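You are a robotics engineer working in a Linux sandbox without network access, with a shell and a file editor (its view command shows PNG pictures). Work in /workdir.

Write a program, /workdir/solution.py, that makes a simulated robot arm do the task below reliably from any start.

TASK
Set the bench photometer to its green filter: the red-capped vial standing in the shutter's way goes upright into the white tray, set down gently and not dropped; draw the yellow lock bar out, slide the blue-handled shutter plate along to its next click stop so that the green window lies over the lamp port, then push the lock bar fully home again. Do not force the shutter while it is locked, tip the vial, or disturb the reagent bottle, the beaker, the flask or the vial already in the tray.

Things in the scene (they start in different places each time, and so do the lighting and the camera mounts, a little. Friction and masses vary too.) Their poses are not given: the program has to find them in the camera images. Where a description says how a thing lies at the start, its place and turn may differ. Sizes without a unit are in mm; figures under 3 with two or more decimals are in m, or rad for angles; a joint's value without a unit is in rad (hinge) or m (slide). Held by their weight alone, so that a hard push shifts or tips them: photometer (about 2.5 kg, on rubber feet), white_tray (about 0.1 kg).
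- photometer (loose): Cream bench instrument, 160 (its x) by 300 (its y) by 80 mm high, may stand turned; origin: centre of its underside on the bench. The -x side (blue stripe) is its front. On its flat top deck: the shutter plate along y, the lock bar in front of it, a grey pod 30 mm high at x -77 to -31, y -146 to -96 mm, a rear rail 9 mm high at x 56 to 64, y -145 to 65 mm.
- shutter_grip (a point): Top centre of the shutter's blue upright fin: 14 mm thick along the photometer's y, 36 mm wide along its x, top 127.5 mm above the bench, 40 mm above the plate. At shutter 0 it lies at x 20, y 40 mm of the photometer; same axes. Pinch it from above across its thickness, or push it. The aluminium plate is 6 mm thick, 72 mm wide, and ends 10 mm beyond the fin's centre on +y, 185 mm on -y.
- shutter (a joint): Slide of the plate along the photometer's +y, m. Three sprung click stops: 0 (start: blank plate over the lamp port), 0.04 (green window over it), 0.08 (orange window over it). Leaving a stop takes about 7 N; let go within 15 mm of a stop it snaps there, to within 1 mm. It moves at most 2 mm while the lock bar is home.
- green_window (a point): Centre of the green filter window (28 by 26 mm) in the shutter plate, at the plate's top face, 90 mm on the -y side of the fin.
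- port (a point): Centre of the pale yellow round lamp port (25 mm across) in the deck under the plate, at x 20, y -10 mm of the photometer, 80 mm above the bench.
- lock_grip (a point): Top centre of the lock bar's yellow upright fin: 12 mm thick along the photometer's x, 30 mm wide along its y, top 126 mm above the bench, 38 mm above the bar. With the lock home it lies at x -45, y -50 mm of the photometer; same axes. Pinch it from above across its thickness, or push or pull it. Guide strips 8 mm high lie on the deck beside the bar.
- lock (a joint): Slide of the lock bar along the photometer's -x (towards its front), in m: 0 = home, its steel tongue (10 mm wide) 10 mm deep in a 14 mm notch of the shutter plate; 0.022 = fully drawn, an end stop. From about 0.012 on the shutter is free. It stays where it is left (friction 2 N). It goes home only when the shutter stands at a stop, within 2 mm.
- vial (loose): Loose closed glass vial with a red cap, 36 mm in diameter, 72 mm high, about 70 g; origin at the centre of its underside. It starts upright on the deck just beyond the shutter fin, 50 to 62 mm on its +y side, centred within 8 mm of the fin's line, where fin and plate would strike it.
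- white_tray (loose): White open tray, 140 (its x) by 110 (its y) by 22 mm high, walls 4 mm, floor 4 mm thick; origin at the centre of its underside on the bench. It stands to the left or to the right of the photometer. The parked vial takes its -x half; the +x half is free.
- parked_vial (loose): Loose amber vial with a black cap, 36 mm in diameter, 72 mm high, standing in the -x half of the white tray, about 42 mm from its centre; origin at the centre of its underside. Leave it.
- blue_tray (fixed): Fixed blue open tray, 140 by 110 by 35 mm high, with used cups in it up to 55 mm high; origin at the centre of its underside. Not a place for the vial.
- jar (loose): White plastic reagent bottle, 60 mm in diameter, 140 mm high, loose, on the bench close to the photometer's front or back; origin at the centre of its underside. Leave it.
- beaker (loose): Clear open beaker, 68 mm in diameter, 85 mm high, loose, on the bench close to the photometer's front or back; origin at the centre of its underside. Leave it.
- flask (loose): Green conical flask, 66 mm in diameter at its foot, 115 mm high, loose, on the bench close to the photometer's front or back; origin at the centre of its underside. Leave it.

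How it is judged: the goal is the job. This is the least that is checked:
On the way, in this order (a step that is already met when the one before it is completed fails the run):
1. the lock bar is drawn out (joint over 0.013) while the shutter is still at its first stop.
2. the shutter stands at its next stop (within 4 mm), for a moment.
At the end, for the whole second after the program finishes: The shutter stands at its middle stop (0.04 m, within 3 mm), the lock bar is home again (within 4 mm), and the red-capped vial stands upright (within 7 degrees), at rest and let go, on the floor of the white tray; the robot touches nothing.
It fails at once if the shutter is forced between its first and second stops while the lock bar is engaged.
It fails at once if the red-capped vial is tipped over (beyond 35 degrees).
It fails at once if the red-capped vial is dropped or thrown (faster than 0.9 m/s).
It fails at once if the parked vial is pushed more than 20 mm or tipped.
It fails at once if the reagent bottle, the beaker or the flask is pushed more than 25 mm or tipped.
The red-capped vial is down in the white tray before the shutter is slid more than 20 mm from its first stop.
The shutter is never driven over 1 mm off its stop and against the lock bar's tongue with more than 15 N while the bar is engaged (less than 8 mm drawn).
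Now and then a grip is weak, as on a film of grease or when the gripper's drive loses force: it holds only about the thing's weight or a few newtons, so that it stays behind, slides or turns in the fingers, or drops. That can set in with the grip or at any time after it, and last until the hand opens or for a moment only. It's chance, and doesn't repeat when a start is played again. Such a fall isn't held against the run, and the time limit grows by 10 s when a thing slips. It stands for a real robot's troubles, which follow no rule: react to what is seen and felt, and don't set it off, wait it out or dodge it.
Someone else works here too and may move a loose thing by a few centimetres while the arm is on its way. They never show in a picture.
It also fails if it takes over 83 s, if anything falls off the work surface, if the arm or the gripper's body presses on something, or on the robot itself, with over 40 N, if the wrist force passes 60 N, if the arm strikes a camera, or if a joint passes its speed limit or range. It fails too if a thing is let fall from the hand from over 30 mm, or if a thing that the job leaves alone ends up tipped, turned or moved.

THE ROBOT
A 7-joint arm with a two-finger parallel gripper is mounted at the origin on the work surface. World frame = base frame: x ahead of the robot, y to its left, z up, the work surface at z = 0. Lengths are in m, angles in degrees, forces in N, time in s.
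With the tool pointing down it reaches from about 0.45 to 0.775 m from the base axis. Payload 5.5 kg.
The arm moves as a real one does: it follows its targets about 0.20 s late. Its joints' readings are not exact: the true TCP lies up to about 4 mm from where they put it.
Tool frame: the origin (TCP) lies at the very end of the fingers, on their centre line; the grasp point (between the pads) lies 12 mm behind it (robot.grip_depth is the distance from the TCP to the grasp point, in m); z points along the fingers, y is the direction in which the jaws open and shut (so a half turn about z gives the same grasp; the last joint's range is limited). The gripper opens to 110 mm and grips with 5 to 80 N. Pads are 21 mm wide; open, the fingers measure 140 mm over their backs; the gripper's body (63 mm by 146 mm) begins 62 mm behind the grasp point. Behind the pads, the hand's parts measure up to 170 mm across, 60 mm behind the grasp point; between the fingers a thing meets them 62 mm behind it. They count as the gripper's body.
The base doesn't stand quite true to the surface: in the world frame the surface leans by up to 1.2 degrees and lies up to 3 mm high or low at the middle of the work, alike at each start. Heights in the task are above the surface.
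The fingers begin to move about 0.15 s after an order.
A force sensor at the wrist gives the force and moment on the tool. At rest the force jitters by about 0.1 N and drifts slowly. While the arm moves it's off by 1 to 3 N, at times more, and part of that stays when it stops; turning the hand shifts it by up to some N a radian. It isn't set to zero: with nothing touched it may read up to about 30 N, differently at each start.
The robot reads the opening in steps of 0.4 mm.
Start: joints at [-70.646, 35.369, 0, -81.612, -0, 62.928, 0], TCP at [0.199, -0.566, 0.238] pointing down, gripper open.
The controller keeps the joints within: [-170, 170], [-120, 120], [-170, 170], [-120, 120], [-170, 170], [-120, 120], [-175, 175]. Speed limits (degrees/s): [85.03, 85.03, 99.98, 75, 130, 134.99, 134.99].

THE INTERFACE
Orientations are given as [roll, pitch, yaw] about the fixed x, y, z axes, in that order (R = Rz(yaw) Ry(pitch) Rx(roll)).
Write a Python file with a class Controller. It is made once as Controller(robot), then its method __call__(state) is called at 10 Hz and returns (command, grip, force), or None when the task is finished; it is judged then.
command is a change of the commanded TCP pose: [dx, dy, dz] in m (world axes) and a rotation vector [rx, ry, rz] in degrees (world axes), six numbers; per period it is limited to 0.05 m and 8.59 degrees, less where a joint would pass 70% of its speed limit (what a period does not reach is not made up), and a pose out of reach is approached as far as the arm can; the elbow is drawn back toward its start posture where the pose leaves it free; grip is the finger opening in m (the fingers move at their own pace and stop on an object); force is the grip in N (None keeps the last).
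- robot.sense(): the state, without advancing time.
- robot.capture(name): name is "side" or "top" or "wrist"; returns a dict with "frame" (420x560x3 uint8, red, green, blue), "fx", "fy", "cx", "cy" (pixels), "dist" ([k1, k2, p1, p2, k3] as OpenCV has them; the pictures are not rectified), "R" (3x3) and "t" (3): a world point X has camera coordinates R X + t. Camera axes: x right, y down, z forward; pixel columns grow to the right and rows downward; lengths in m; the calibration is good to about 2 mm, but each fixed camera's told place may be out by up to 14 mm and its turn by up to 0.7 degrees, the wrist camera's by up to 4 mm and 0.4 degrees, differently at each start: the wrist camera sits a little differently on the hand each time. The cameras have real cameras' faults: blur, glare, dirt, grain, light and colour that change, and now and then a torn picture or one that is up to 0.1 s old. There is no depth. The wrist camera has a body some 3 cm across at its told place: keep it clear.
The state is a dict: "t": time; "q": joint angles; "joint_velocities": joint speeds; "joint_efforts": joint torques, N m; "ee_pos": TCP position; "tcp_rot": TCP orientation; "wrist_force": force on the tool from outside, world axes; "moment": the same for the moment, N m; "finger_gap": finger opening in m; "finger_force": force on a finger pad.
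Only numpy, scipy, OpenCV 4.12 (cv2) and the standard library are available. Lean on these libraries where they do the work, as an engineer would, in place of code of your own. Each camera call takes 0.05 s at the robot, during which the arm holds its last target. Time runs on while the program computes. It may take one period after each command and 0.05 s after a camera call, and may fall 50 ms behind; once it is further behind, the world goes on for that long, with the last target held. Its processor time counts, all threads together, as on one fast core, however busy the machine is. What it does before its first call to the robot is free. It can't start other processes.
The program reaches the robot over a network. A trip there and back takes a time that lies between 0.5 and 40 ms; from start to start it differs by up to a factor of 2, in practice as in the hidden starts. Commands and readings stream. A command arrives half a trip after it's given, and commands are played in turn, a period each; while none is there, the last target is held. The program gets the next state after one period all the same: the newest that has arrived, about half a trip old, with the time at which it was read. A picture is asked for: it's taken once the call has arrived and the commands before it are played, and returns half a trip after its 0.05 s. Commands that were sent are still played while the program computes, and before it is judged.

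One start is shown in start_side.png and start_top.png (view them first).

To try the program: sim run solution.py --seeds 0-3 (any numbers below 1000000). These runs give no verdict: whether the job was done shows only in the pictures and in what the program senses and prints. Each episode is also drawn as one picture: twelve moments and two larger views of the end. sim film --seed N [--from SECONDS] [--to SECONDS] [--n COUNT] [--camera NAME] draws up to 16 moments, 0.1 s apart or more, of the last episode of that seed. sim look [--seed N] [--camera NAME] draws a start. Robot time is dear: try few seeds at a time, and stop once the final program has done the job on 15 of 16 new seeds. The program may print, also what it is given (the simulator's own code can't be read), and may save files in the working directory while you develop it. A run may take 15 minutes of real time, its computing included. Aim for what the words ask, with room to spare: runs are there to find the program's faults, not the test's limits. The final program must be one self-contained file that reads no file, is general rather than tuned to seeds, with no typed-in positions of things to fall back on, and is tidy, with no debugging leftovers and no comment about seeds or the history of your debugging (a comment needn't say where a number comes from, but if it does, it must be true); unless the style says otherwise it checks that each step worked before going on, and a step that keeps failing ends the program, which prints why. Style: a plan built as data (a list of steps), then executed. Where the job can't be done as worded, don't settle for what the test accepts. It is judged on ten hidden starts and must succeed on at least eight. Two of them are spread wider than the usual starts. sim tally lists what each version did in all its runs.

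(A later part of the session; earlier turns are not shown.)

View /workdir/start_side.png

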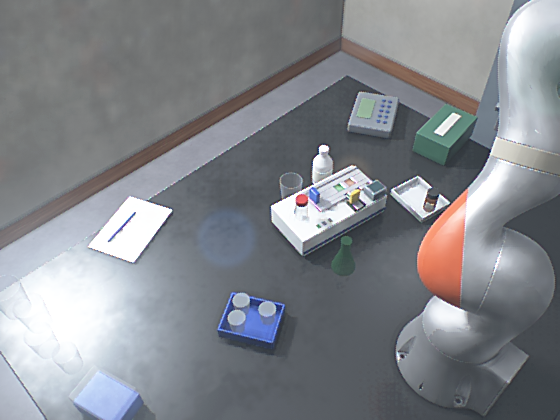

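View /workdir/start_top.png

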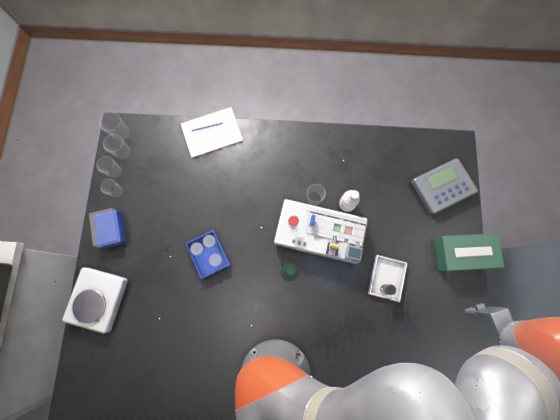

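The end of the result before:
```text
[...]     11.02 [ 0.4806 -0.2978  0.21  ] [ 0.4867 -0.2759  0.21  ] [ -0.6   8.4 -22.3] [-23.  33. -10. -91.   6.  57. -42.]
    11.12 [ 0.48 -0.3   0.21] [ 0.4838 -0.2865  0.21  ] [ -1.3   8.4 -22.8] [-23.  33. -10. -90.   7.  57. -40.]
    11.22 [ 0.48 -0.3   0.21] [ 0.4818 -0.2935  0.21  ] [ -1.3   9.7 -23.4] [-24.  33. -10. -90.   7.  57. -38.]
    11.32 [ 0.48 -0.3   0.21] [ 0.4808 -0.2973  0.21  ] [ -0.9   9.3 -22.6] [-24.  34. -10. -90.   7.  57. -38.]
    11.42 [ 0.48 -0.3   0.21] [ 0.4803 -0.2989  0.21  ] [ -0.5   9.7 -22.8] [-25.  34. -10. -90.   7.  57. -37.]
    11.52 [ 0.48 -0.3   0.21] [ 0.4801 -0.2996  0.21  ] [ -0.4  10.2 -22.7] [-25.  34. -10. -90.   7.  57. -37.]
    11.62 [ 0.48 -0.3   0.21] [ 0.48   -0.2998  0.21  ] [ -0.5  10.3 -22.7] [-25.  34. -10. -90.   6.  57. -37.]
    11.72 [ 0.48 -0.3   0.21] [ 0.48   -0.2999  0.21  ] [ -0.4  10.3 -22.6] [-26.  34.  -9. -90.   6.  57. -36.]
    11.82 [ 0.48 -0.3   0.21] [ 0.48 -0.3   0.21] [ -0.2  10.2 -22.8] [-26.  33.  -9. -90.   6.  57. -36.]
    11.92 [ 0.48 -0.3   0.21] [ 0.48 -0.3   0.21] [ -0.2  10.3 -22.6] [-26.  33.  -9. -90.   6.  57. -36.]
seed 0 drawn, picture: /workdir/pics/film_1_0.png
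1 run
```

```bash
cd /workdir; python3 -c "
import cv2,numpy as np,pickle
L=pickle.load(open('data/probe.pkl','rb'))
im=[c['frame'][...,::-1] for n,c,s in L]
cv2.imwrite('m.png',np.vstack([np.hstack(im[k:k+3]) for k in (0,3,6)]))
cv2.imwrite('m2.png',cv2.resize(im[3],None,fx=2.5,fy=2.5,interpolation=cv2.INTER_CUBIC))
"
```

View /workdir/m.png

View /workdir/pics/film_1_0.png

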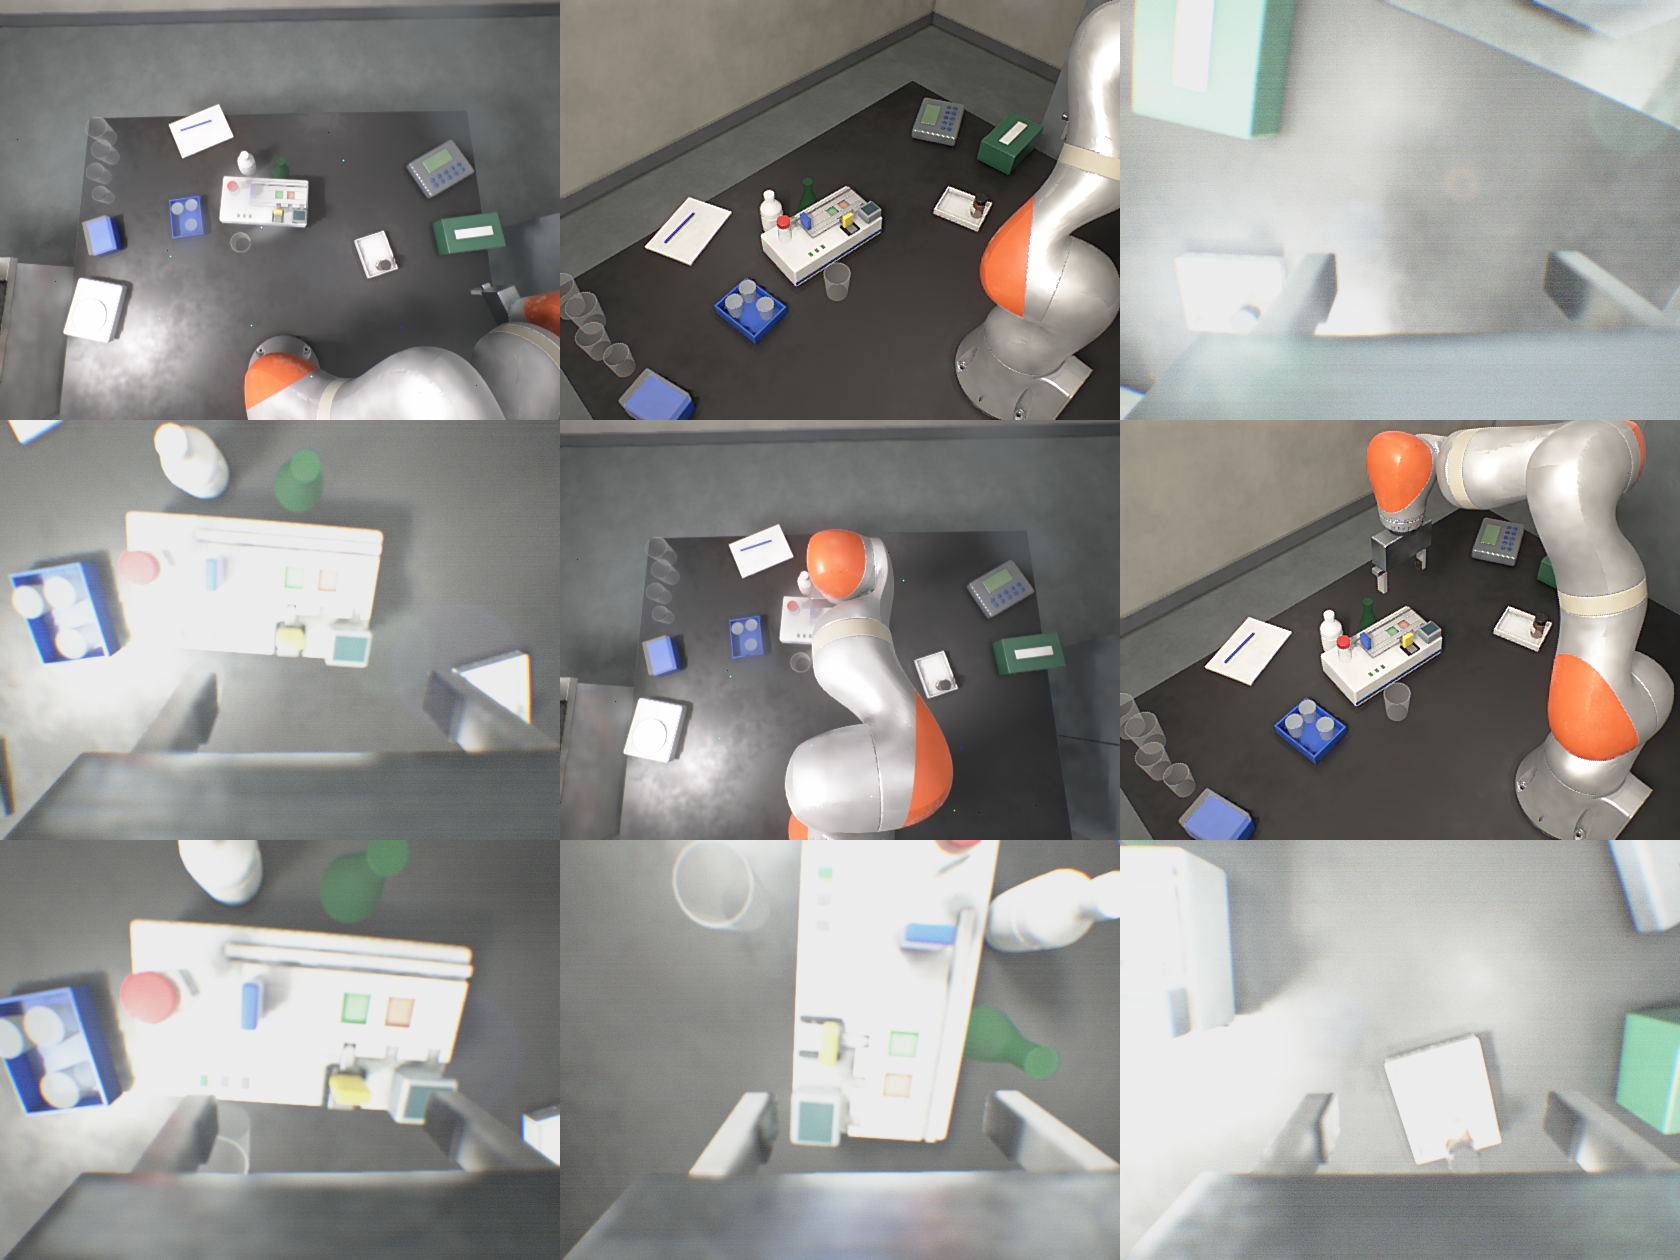

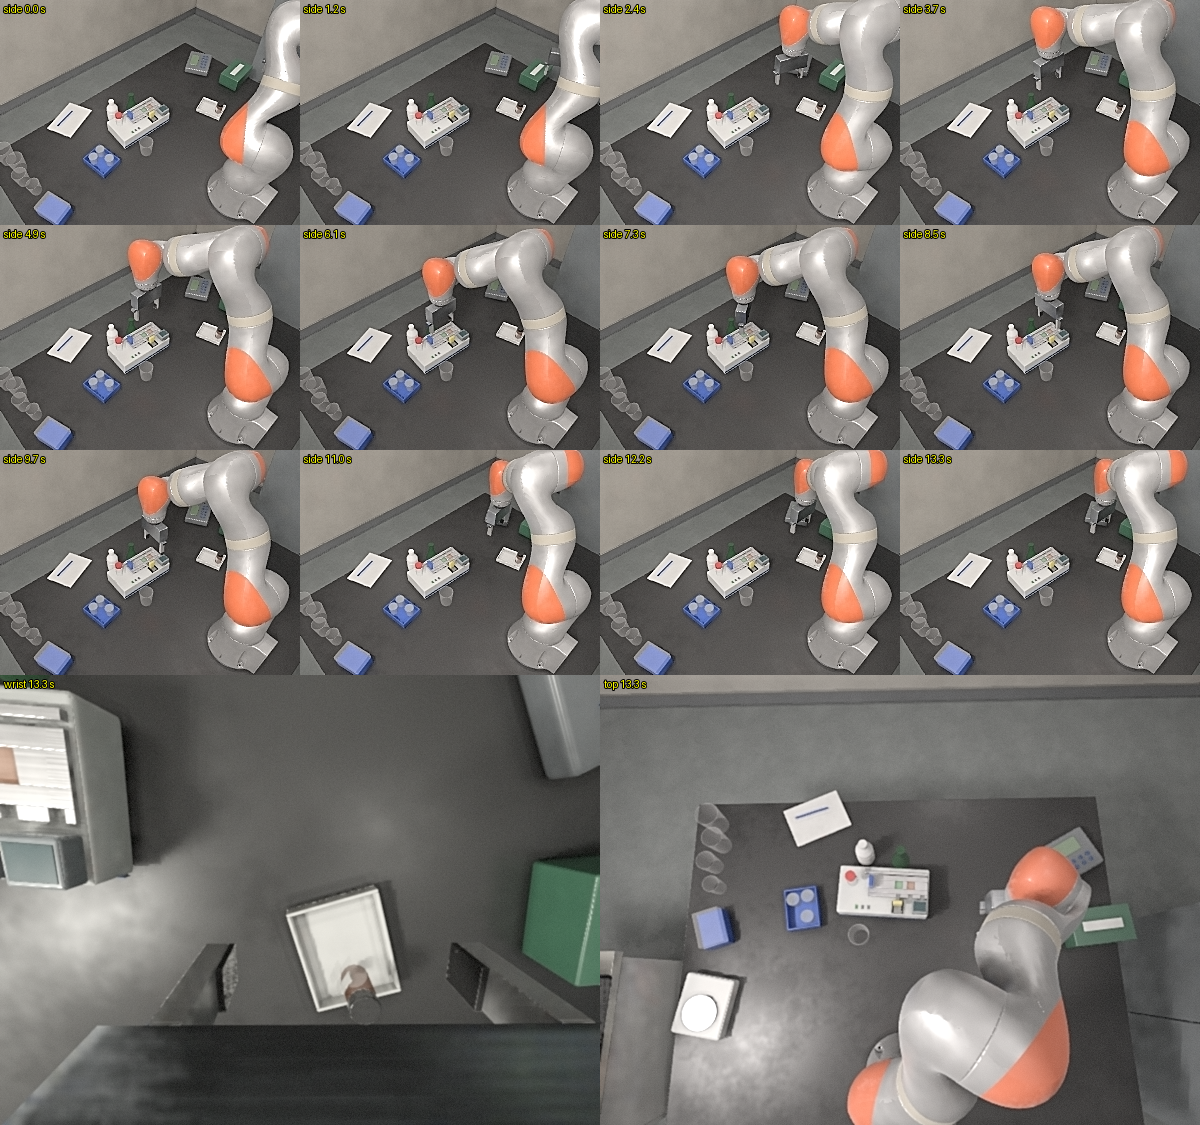

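```bash
cd /workdir; mkdir -p looks; time (for s in $(seq 0 47); do p=$(sim look --seed $s --camera top | awk '{print $2}'); mv $p looks/top_$s.png; done); python3 -c "
import cv2,numpy as np
im=[cv2.imread(f'looks/top_{i}.png')[110:330,130:450] for i in range(8,48)]
cv2.imwrite('m.png',np.vstack([np.hstack(im[k:k+5]) for k in range(0,40,5)]))
"
```

View /workdir/m.png

```text

real	2m15.962s
user	0m2.112s
sys	0m0.669s
```

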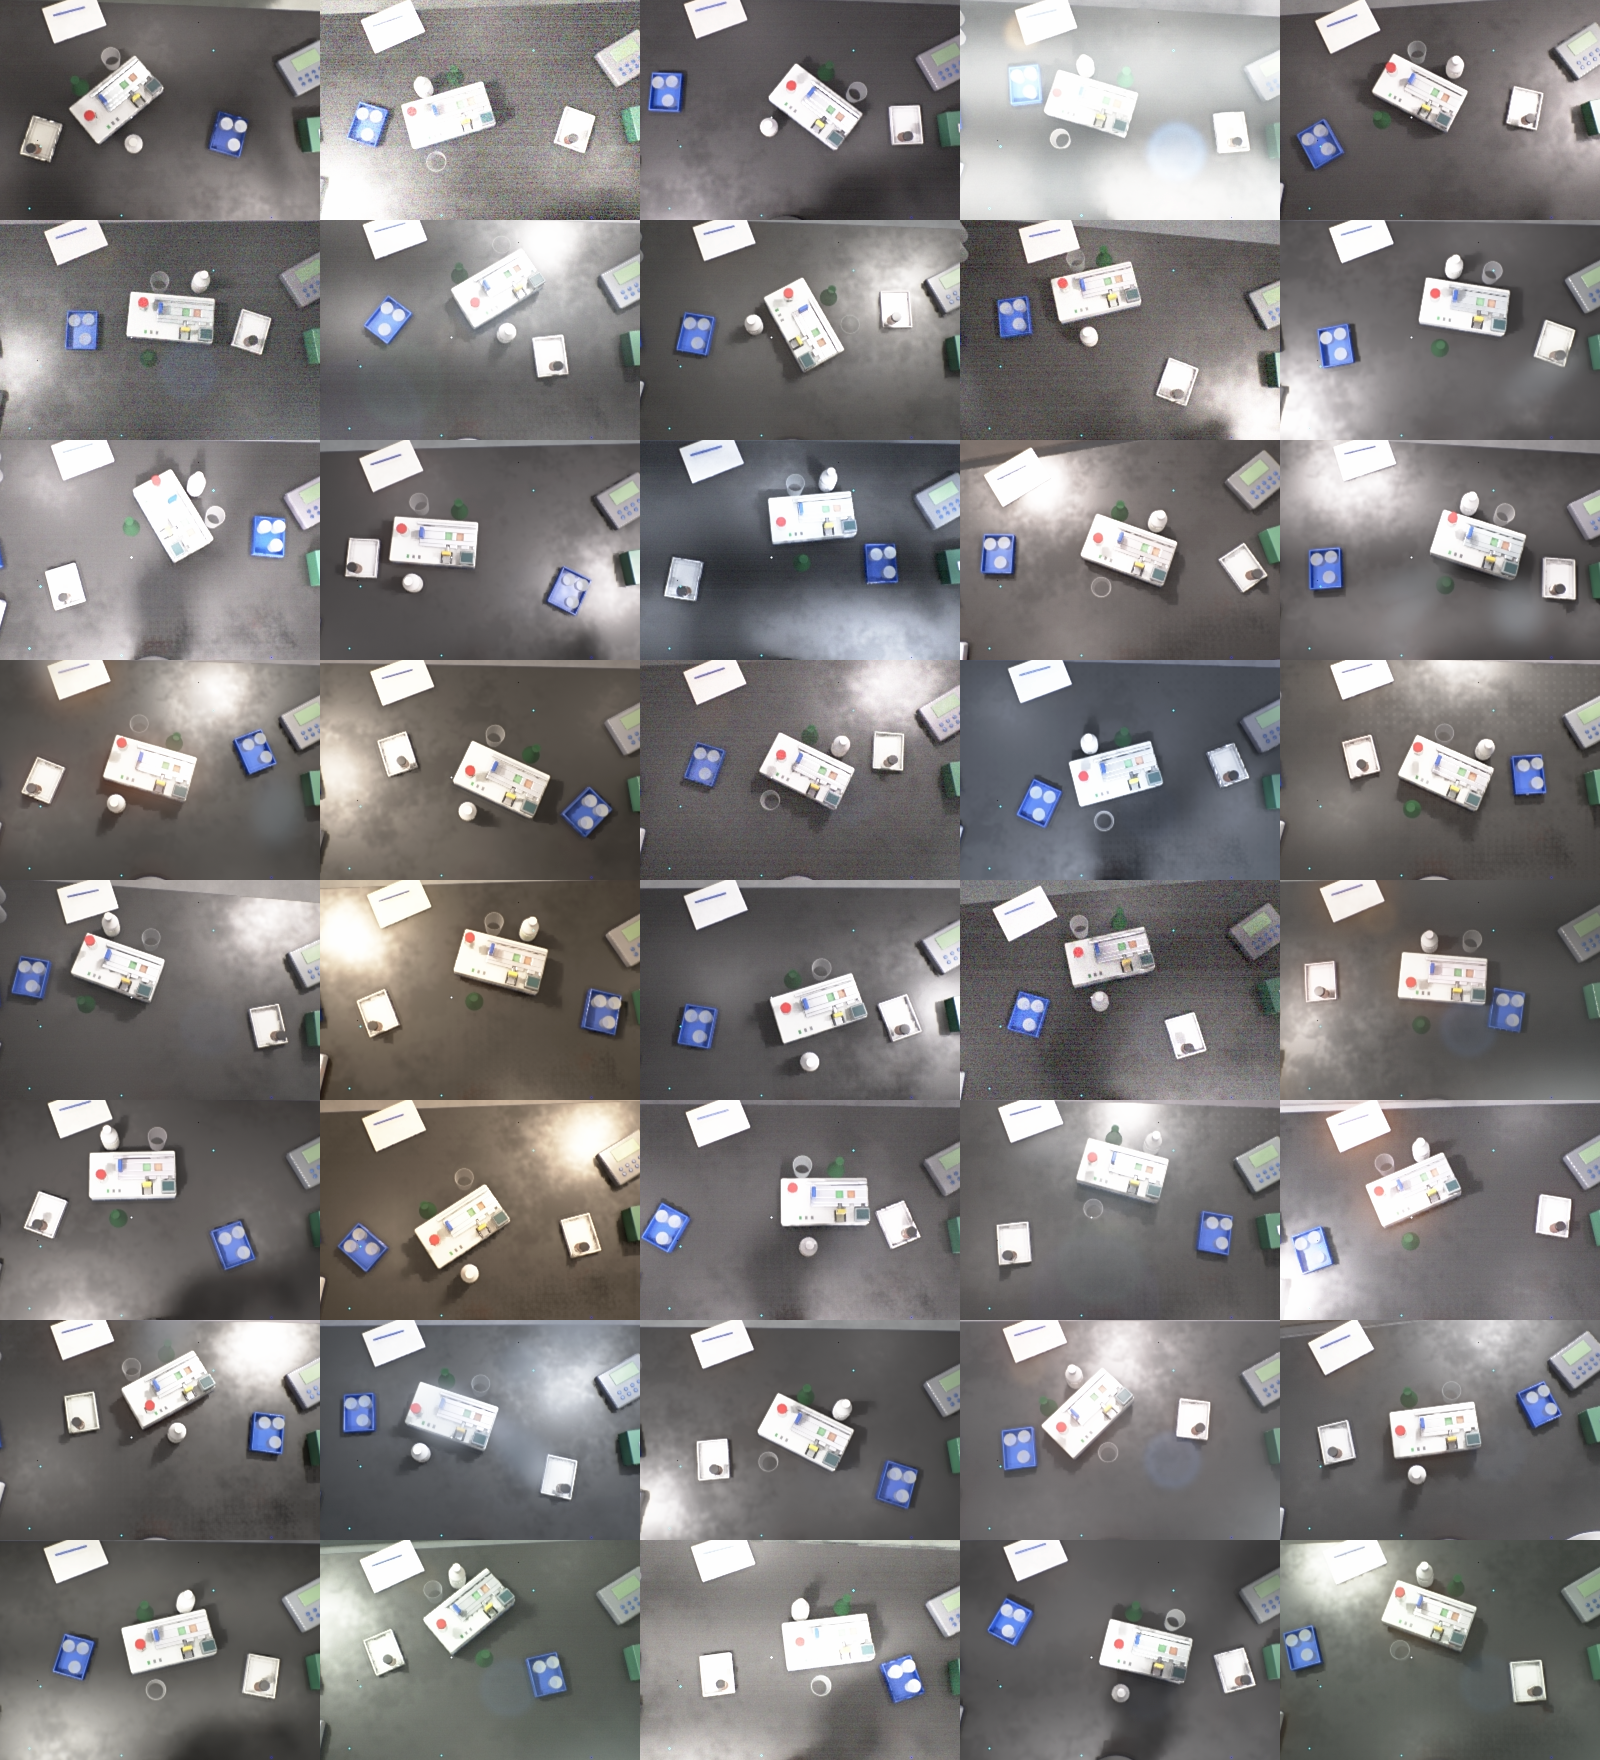

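```bash
cd /workdir; for c in wrist side; do for s in $(seq 0 47); do p=$(sim look --seed $s --camera $c | awk '{print $2}'); mv $p looks/${c}_$s.png; done; done; python3 -c "
import cv2,numpy as np,pickle
from scipy.spatial.transform import Rotation as Ro
im=[cv2.putText(cv2.resize(cv2.imread(f'looks/wrist_{i}.png'),None,fx=.4,fy=.4,interpolation=cv2.INTER_AREA),str(i),(5,160),0,.7,(0,0,255),2) for i in range(48)]
cv2.imwrite('m.png',np.vstack([np.hstack(im[k:k+8]) for k in range(0,48,8)]))
im=[cv2.putText(cv2.imread(f'looks/side_{i}.png')[140:340,170:470].copy(),str(i),(5,190),0,.7,(0,0,255),2) for i in range(48)]
cv2.imwrite('m2.png',np.vstack([np.hstack(im[k:k+6]) for k in range(0,48,6)]))
for n,c,s in pickle.load(open('data/probe.pkl','rb')):
  if n=='wrist':
    R=Ro.from_euler('xyz',s['tcp_rot'],degrees=True)
    print(R.inv().apply(-c['R'].T@c['t']-s['ee_pos']).round(4),(R.inv()*Ro.from_matrix(c['R'].T)).as_euler('xyz',degrees=True).round(2))
"
```

View /workdir/m.png

View /workdir/m2.png

```text
[-0.0707  0.0209 -0.1375] [-1.590e+01  1.000e-02 -8.993e+01]
[-0.0707  0.0208 -0.1375] [-1.589e+01  1.000e-02 -8.993e+01]
[-0.0707  0.0209 -0.1375] [-1.589e+01  1.000e-02 -8.993e+01]
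[-0.0707  0.0208 -0.1375] [-1.590e+01  1.000e-02 -8.993e+01]
[-0.0707  0.0209 -0.1375] [-1.589e+01  1.000e-02 -8.993e+01]
```

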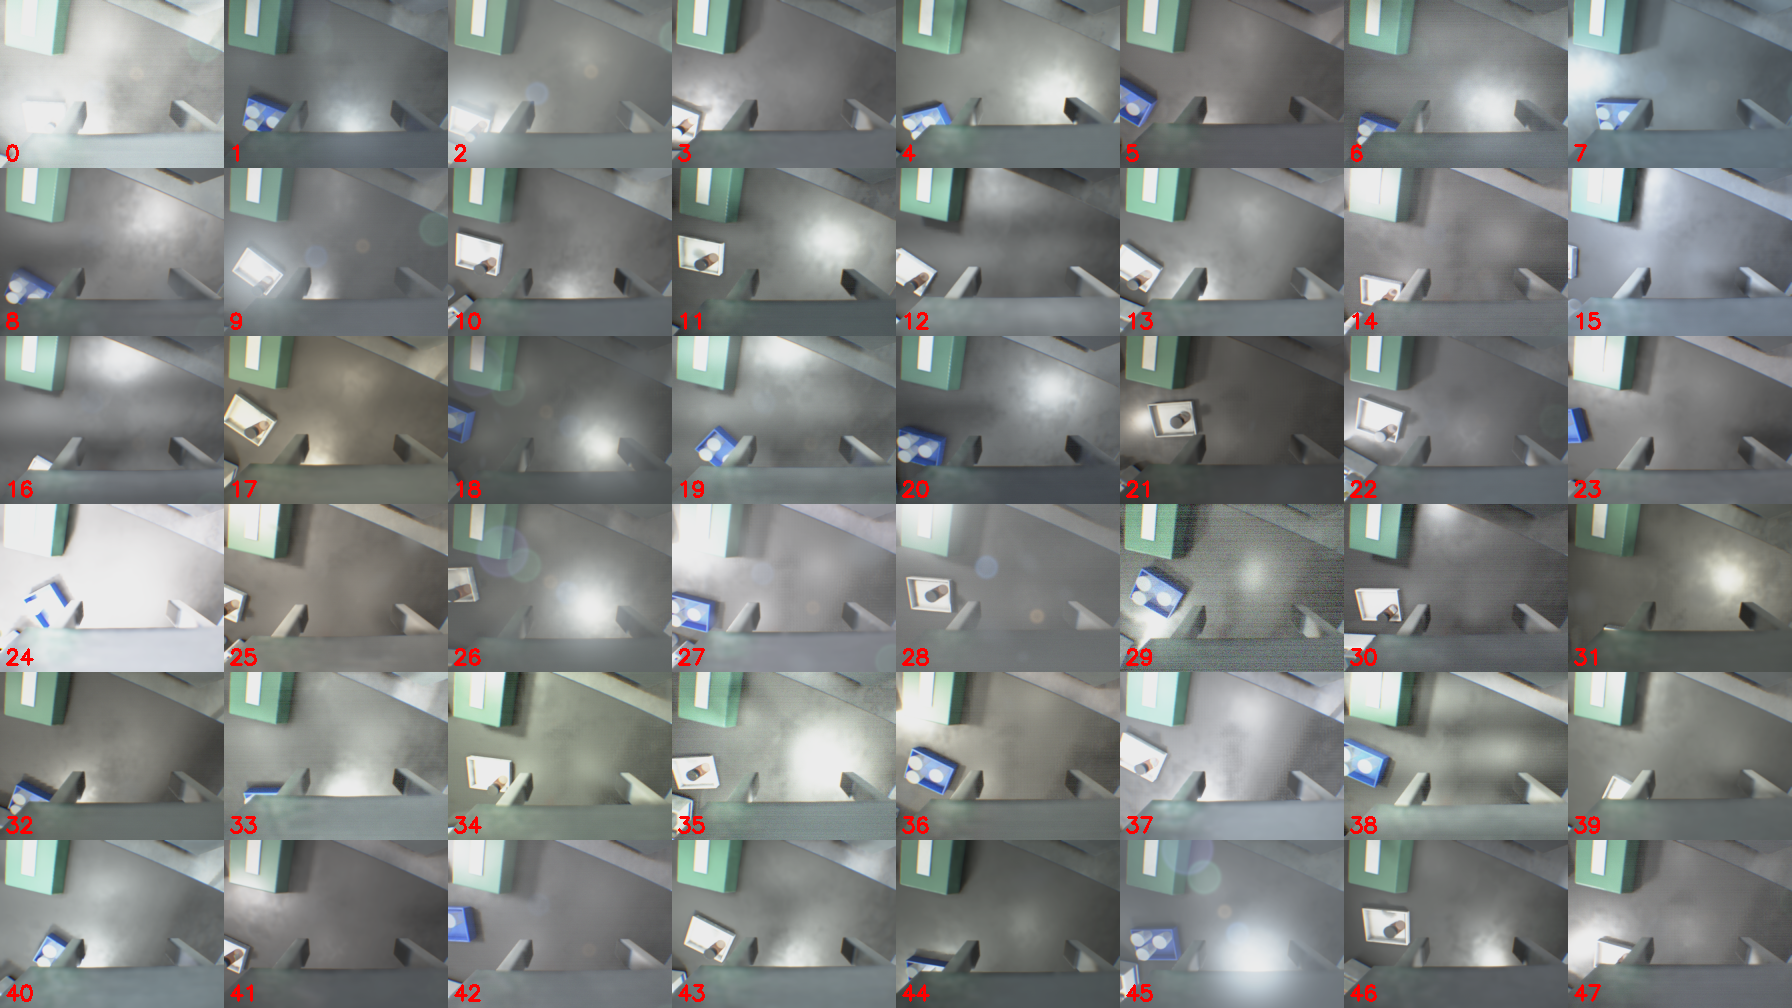

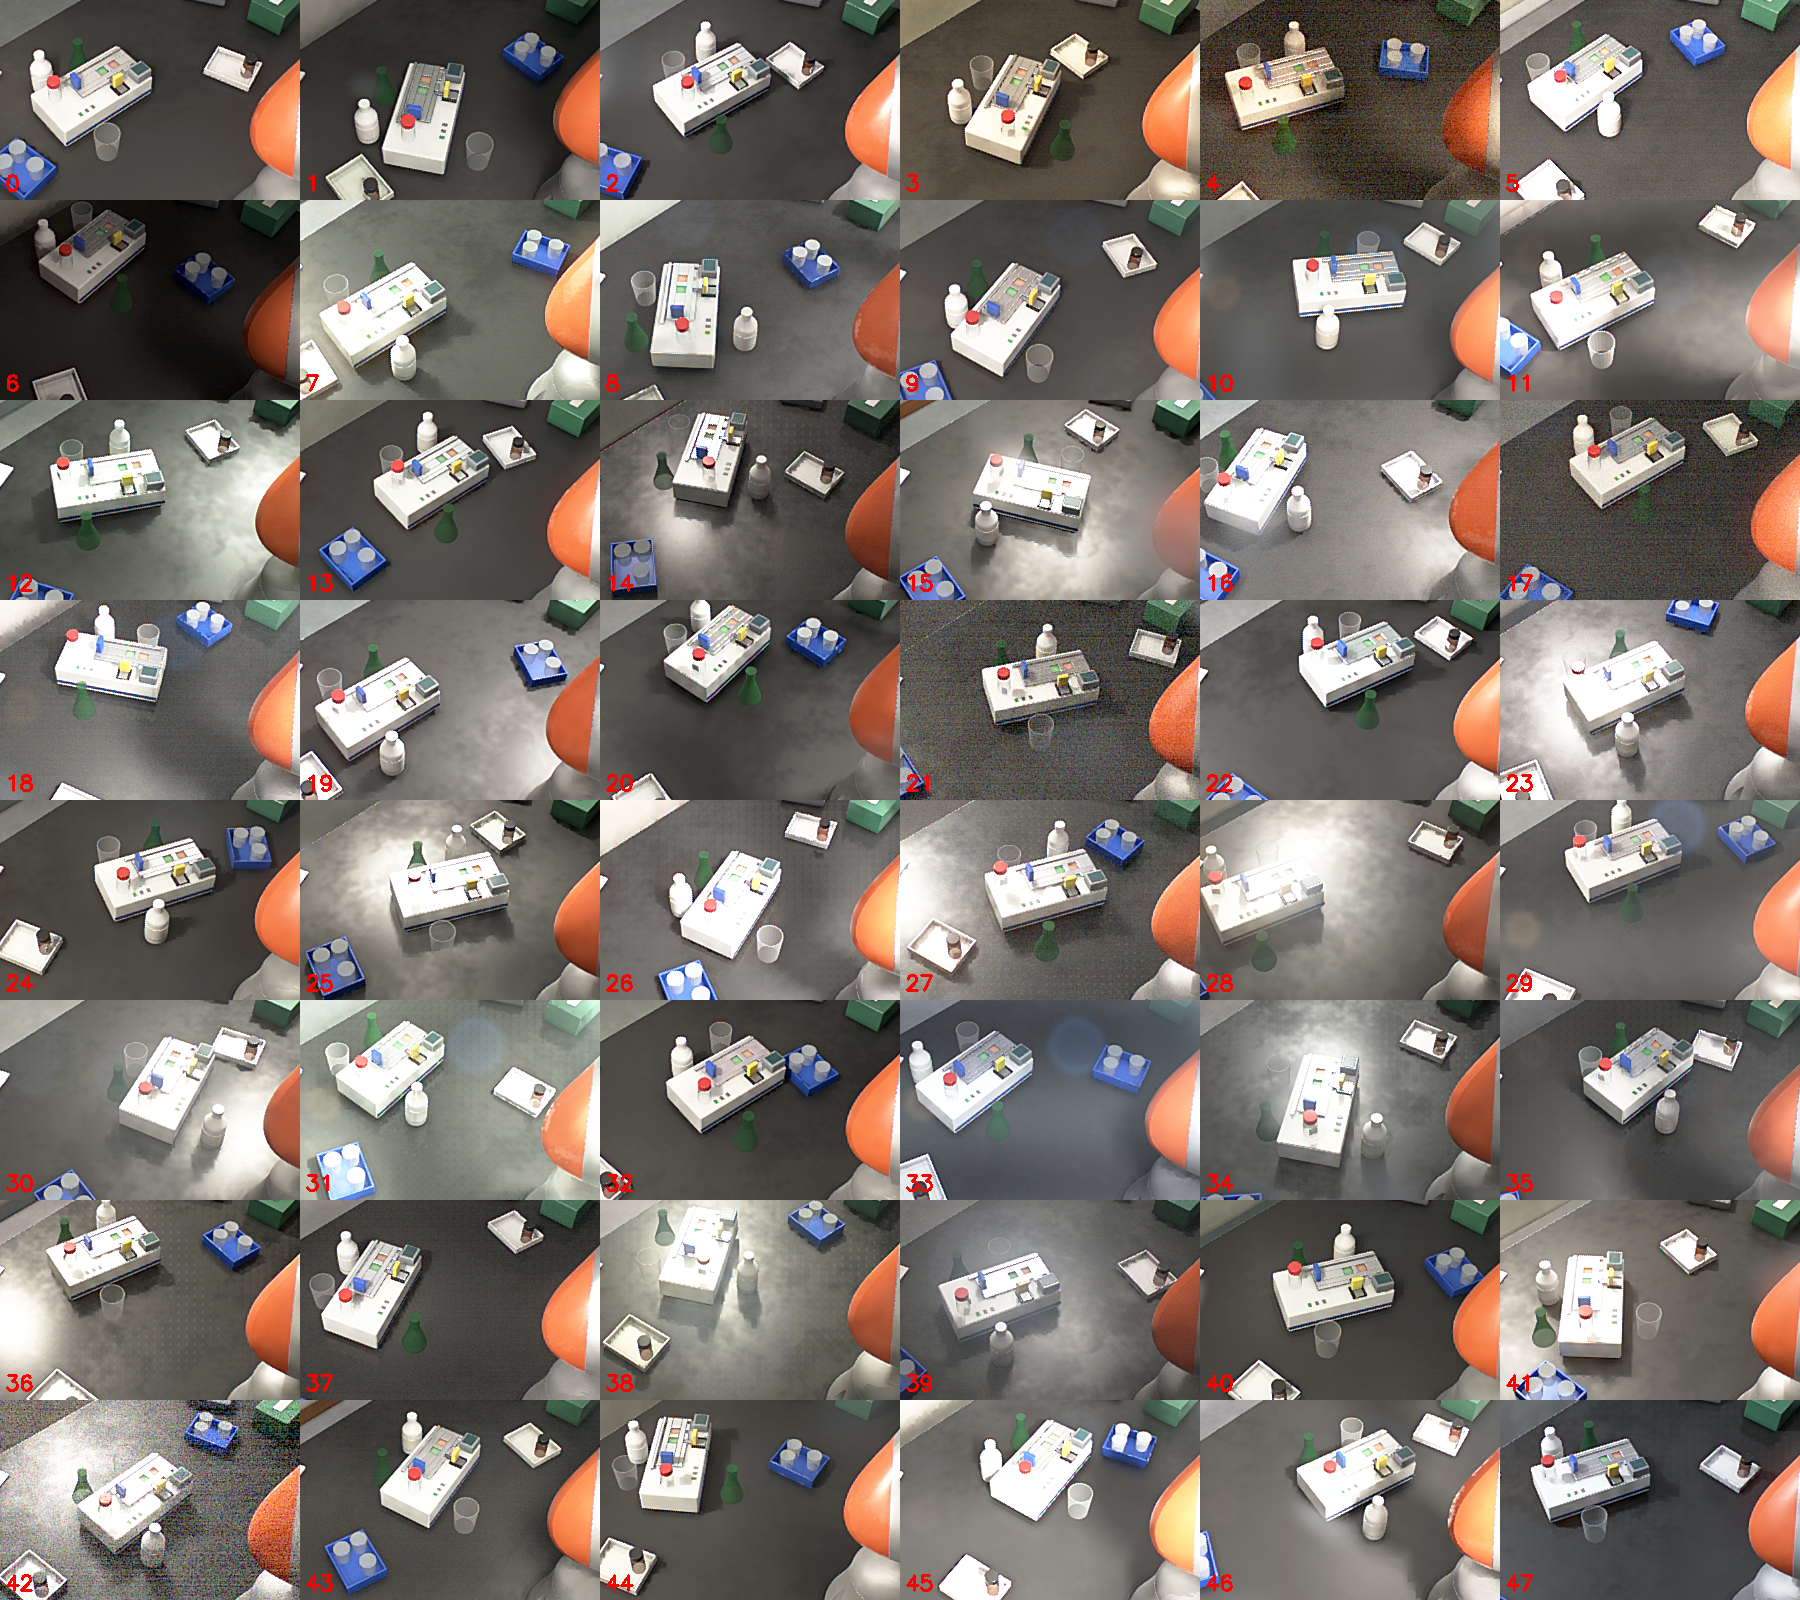

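```bash
cd /workdir; cat > vis.py <<'E'
import cv2
import numpy as np
from scipy.spatial.transform import Rotation

def rot2(a):
    c, s = np.cos(a), np.sin(a)
    return np.array([[c, -s], [s, c]])

class View:
    def __init__(self, shot):
        self.image = cv2.medianBlur(np.ascontiguousarray(shot["frame"]), 3).astype(np.float32)
        self.focal = np.array([shot["fx"], shot["fy"]])
        self.centre = np.array([shot["cx"], shot["cy"]])
        self.dist = np.asarray(shot["dist"], float)
        self.R = np.asarray(shot["R"], float)
        self.eye = -self.R.T @ np.asarray(shot["t"], float)
        self.free = np.ones(self.image.shape[:2], np.float32)
    def project(self, points):
        cam = (np.asarray(points) - self.eye) @ self.R.T
        depth = np.maximum(cam[..., 2], 1e-3)
        x, y = np.clip(cam[..., 0] / depth, -1.4, 1.4), np.clip(cam[..., 1] / depth, -1.4, 1.4)
        k1, k2, p1, p2, k3 = self.dist
        r2 = x * x + y * y
        radial = 1 + r2 * (k1 + r2 * (k2 + r2 * k3))
        u = x * radial + 2 * p1 * x * y + p2 * (r2 + 2 * x * x)
        v = y * radial + p1 * (r2 + 2 * y * y) + 2 * p2 * x * y
        return np.stack([u, v], -1) * self.focal + self.centre
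    def flatten(self, layer, centre, z, half, step):
        axis = np.arange(-half, half + 1) * step
        x, y = np.meshgrid(axis + centre[0], axis + centre[1])
        px = self.project(np.stack([x, y, np.full_like(x, z)], -1)).astype(np.float32)
        return cv2.remap(layer, px, None, cv2.INTER_LINEAR)

def find_outline(view, size, z, centre, reach, yaws, step, allowed=None):
    half = int((reach + np.hypot(*size) / 2) / step) + 4
    white = view.flatten(view.image.min(2), centre, z, half, step)
    free = cv2.erode(view.flatten(view.free, centre, z, half, step), np.ones((5,5)))
    white = cv2.GaussianBlur(white, (0, 0), 0.8)
    a, b = (int(round(s / 2 / step)) for s in size)
    n = 2 * half + 1
    axis = (np.arange(n) - half) * step
    ok = (np.hypot(*np.meshgrid(axis, axis)) <= reach).astype(np.float32)
    if allowed is not None:
        ok *= allowed(np.stack(np.meshgrid(axis + centre[0], axis + centre[1]), -1))
    stack = np.dstack([white, free, ok])
    out = []
    for yaw in yaws:
        M = cv2.getRotationMatrix2D((half, half), np.degrees(yaw), 1)
        w, f, k = cv2.split(cv2.warpAffine(stack, M, (n, n)))
        gx, gy = cv2.Sobel(w, -1, 1, 0, scale=.25), cv2.Sobel(w, -1, 0, 1, scale=.25)
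        norm = f / (np.hypot(gx, gy) + 25)
        ex, ey = cv2.blur(gx * norm, (1, 2 * b - 1)), cv2.blur(gy * norm, (2 * a - 1, 1))
        sides = np.array([np.roll(ex, a, 1), -np.roll(ex, -a, 1), np.roll(ey, b, 0), -np.roll(ey, -b, 0)])
        score = np.where(k > .5, (sides.mean(0) + sides.min(0)) / 2, -1)
        r, c = np.unravel_index(score.argmax(), score.shape)
        out.append((score[r, c], *(centre + rot2(yaw) @ (axis[[c, r]])), yaw))
    return sorted(out, reverse=True)
E
cat > t1.py <<'E'
from vis import *
import pickle,time
L=pickle.load(open('data/probe.pkl','rb')); c=dict(L[0][1])
ims=[]
for s in range(48):
    im=cv2.imread(f'looks/top_{s}.png'); c['frame']=im[...,::-1]; v=View(c); t=time.time()
    P=find_outline(v,(.16,.3),.08,np.array([.58,0]),.3,np.radians(np.arange(-90,90,4)),.005)
    p=P[0]
    def allowed(q):
        l=(q-p[1:3])@rot2(p[3]); r=np.hypot(q[...,0],q[...,1])
        return ((abs(l[...,0])>.11)|(abs(l[...,1])>.18))&(r<.83)&(r>.35)
    T=find_outline(v,(.14,.11),.022,np.array([.55,0]),.56,np.radians(np.arange(-90,90,6)),.005,allowed)
    alt=lambda Q:next((q[0] for q in Q if np.hypot(q[1]-Q[0][1],q[2]-Q[0][2])>.05 or abs(np.sin(q[3]-Q[0][3]))>.5),0)
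    print(s,np.round(p,2),round(alt(P),2),np.round(T[0],2),round(alt(T),2),round(time.time()-t,2))
    for q,sz,z in((p,(.16,.3),.08),(T[0],(.14,.11),.022)):
        k=np.array([[1,1],[1,-1],[-1,-1],[-1,1]])*sz/2@rot2(q[3]).T+q[1:3]
        cv2.polylines(im,[v.project(np.c_[k,[z]*4]).round().astype(np.int32)],1,(0,0,255))
    ims.append(im[120:320,130:440])
cv2.imwrite('m.png',np.vstack([np.hstack(ims[k:k+6]) for k in range(0,48,6)]))
E
python3 t1.py
```

View /workdir/m.png

```text
0 [ 0.71  0.59  0.05 -0.1 ] 0.23 [ 0.72  0.39 -0.33  0.31] 0.3 0.28
1 [0.73 0.46 0.05 0.52] 0.2 [ 0.73  0.45  0.3  -0.1 ] 0.24 0.25
2 [ 0.75  0.56 -0.   -0.1 ] 0.24 [ 0.79  0.5  -0.27  0.  ] 0.3 0.2
3 [0.74 0.52 0.   0.31] 0.18 [ 0.76  0.53 -0.3  -0.1 ] 0.33 0.27
4 [ 0.73  0.59  0.02 -0.59] 0.21 [ 0.75  0.44  0.36 -0.21] 0.3 0.29
5 [0.7  0.64 0.03 0.03] 0.19 [0.62 0.45 0.32 0.  ] 0.25 0.26
6 [ 0.7   0.67 -0.08  0.03] 0.2 [ 0.76  0.41  0.3  -0.42] 0.28 0.26
7 [ 0.75  0.54  0.11 -0.31] 0.21 [ 0.67  0.61  0.36 -0.31] 0.26 0.22
8 [0.72 0.56 0.12 0.66] 0.25 [ 0.68  0.44  0.39 -0.31] 0.3 0.18
9 [0.69 0.5  0.08 0.24] 0.18 [ 0.71  0.45 -0.37 -0.42] 0.24 0.18
10 [ 0.72  0.53 -0.08 -0.66] 0.25 [ 0.78  0.46 -0.41  0.  ] 0.29 0.18
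11 [ 0.54  0.54  0.07 -0.31] 0.17 [ 0.61  0.44 -0.42  0.  ] 0.2 0.19
12 [ 0.76  0.58  0.04 -0.52] 0.24 [ 0.65  0.52 -0.34 -0.31] 0.26 0.18
13 [ 0.74  0.56 -0.07 -0.1 ] 0.2 [ 0.74  0.51 -0.36 -0.31] 0.31 0.23
14 [ 0.3   0.67 -0.1   0.52] 0.19 [ 0.71  0.43 -0.28  0.1 ] 0.26 0.22
15 [ 0.73  0.54 -0.04 -1.08] 0.2 [ 0.33  0.6  -0.39  0.  ] 0.22 0.27
16 [0.71 0.66 0.05 0.17] 0.23 [ 0.68  0.33 -0.23 -0.42] 0.28 0.18
17 [ 0.75  0.59 -0.12 -0.17] 0.18 [ 0.68  0.46 -0.44 -0.42] 0.31 0.17
18 [ 0.71  0.64 -0.08 -1.08] 0.22 [0.69 0.4  0.3  0.31] 0.33 0.25
19 [ 0.76  0.55  0.13 -0.1 ] 0.24 [ 0.75  0.51  0.39 -0.1 ] 0.31 0.3
20 [ 0.71  0.63 -0.08  0.03] 0.25 [ 0.72  0.43  0.38 -0.21] 0.25 0.25
21 [ 0.77  0.52 -0.06 -0.38] 0.21 [ 0.72  0.45 -0.47  0.52] 0.33 0.28
22 [ 0.69  0.53 -0.16 -0.31] 0.22 [ 0.74  0.41 -0.45 -0.1 ] 0.32 0.28
23 [ 0.7   0.53  0.   -0.31] 0.23 [ 0.74  0.5   0.39 -0.42] 0.3 0.26
24 [ 0.76  0.48 -0.1  -0.45] 0.23 [0.68 0.59 0.27 0.31] 0.3 0.29
25 [ 0.72  0.51 -0.05 -0.52] 0.23 [ 0.55  0.59 -0.36 -0.1 ] 0.28 0.22
26 [ 0.75  0.51 -0.01  0.24] 0.2 [ 0.68  0.53 -0.43  0.31] 0.3 0.19
27 [ 0.72  0.51 -0.05 -0.45] 0.23 [0.74 0.59 0.25 0.21] 0.29 0.18
28 [ 0.72  0.6   0.11 -0.38] 0.22 [ 0.61  0.39 -0.41  0.1 ] 0.29 0.25
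29 [ 0.74  0.62 -0.11 -0.31] 0.24 [0.68 0.46 0.34 0.42] 0.27 0.27
30 [ 0.74  0.45 -0.09  0.31] 0.23 [ 0.44  0.42 -0.38  0.31] 0.22 0.28
31 [ 0.67  0.64 -0.    0.17] 0.21 [ 0.74  0.35 -0.26  0.21] 0.27 0.24
32 [ 0.75  0.56 -0.04 -0.1 ] 0.22 [0.58 0.57 0.4  0.1 ] 0.26 0.2
33 [0.66 0.64 0.06 0.03] 0.24 [ 0.74  0.52  0.38 -0.31] 0.31 0.18
34 [0.74 0.46 0.03 0.59] 0.22 [ 0.72  0.42 -0.39  0.21] 0.32 0.17
35 [ 0.66  0.54 -0.12 -0.03] 0.24 [ 0.63  0.46 -0.39  0.31] 0.34 0.19
36 [ 0.63  0.66 -0.05 -0.31] 0.26 [0.7  0.42 0.35 0.1 ] 0.29 0.22
37 [0.73 0.59 0.06 0.38] 0.21 [ 0.74  0.49 -0.44 -0.21] 0.32 0.2
38 [ 0.65  0.67 -0.07  0.52] 0.2 [0.71 0.6  0.25 0.1 ] 0.3 0.31
39 [ 0.65  0.57  0.07 -0.31] 0.23 [ 0.68  0.35 -0.31 -0.21] 0.33 0.26
40 [ 0.75  0.51 -0.05 -0.52] 0.23 [0.74 0.43 0.28 0.  ] 0.32 0.24
41 [0.5  0.59 0.08 0.8 ] 0.18 [ 0.69  0.56 -0.3  -0.1 ] 0.26 0.21
42 [ 0.7   0.52 -0.01  0.1 ] 0.22 [0.71 0.5  0.34 0.21] 0.33 0.19
43 [ 0.73  0.55 -0.07  0.17] 0.22 [ 0.71  0.42 -0.39 -0.21] 0.31 0.27
44 [0.68 0.66 0.   0.66] 0.24 [0.55 0.53 0.31 0.31] 0.27 0.27
45 [ 0.67  0.54 -0.13  0.1 ] 0.2 [0.72 0.45 0.27 0.1 ] 0.24 0.27
46 [ 0.63  0.51 -0.12 -0.24] 0.24 [ 0.73  0.44 -0.44  0.21] 0.3 0.26
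47 [ 0.71  0.65  0.01 -0.38] 0.19 [ 0.71  0.41 -0.34  0.  ] 0.31 0.27
```

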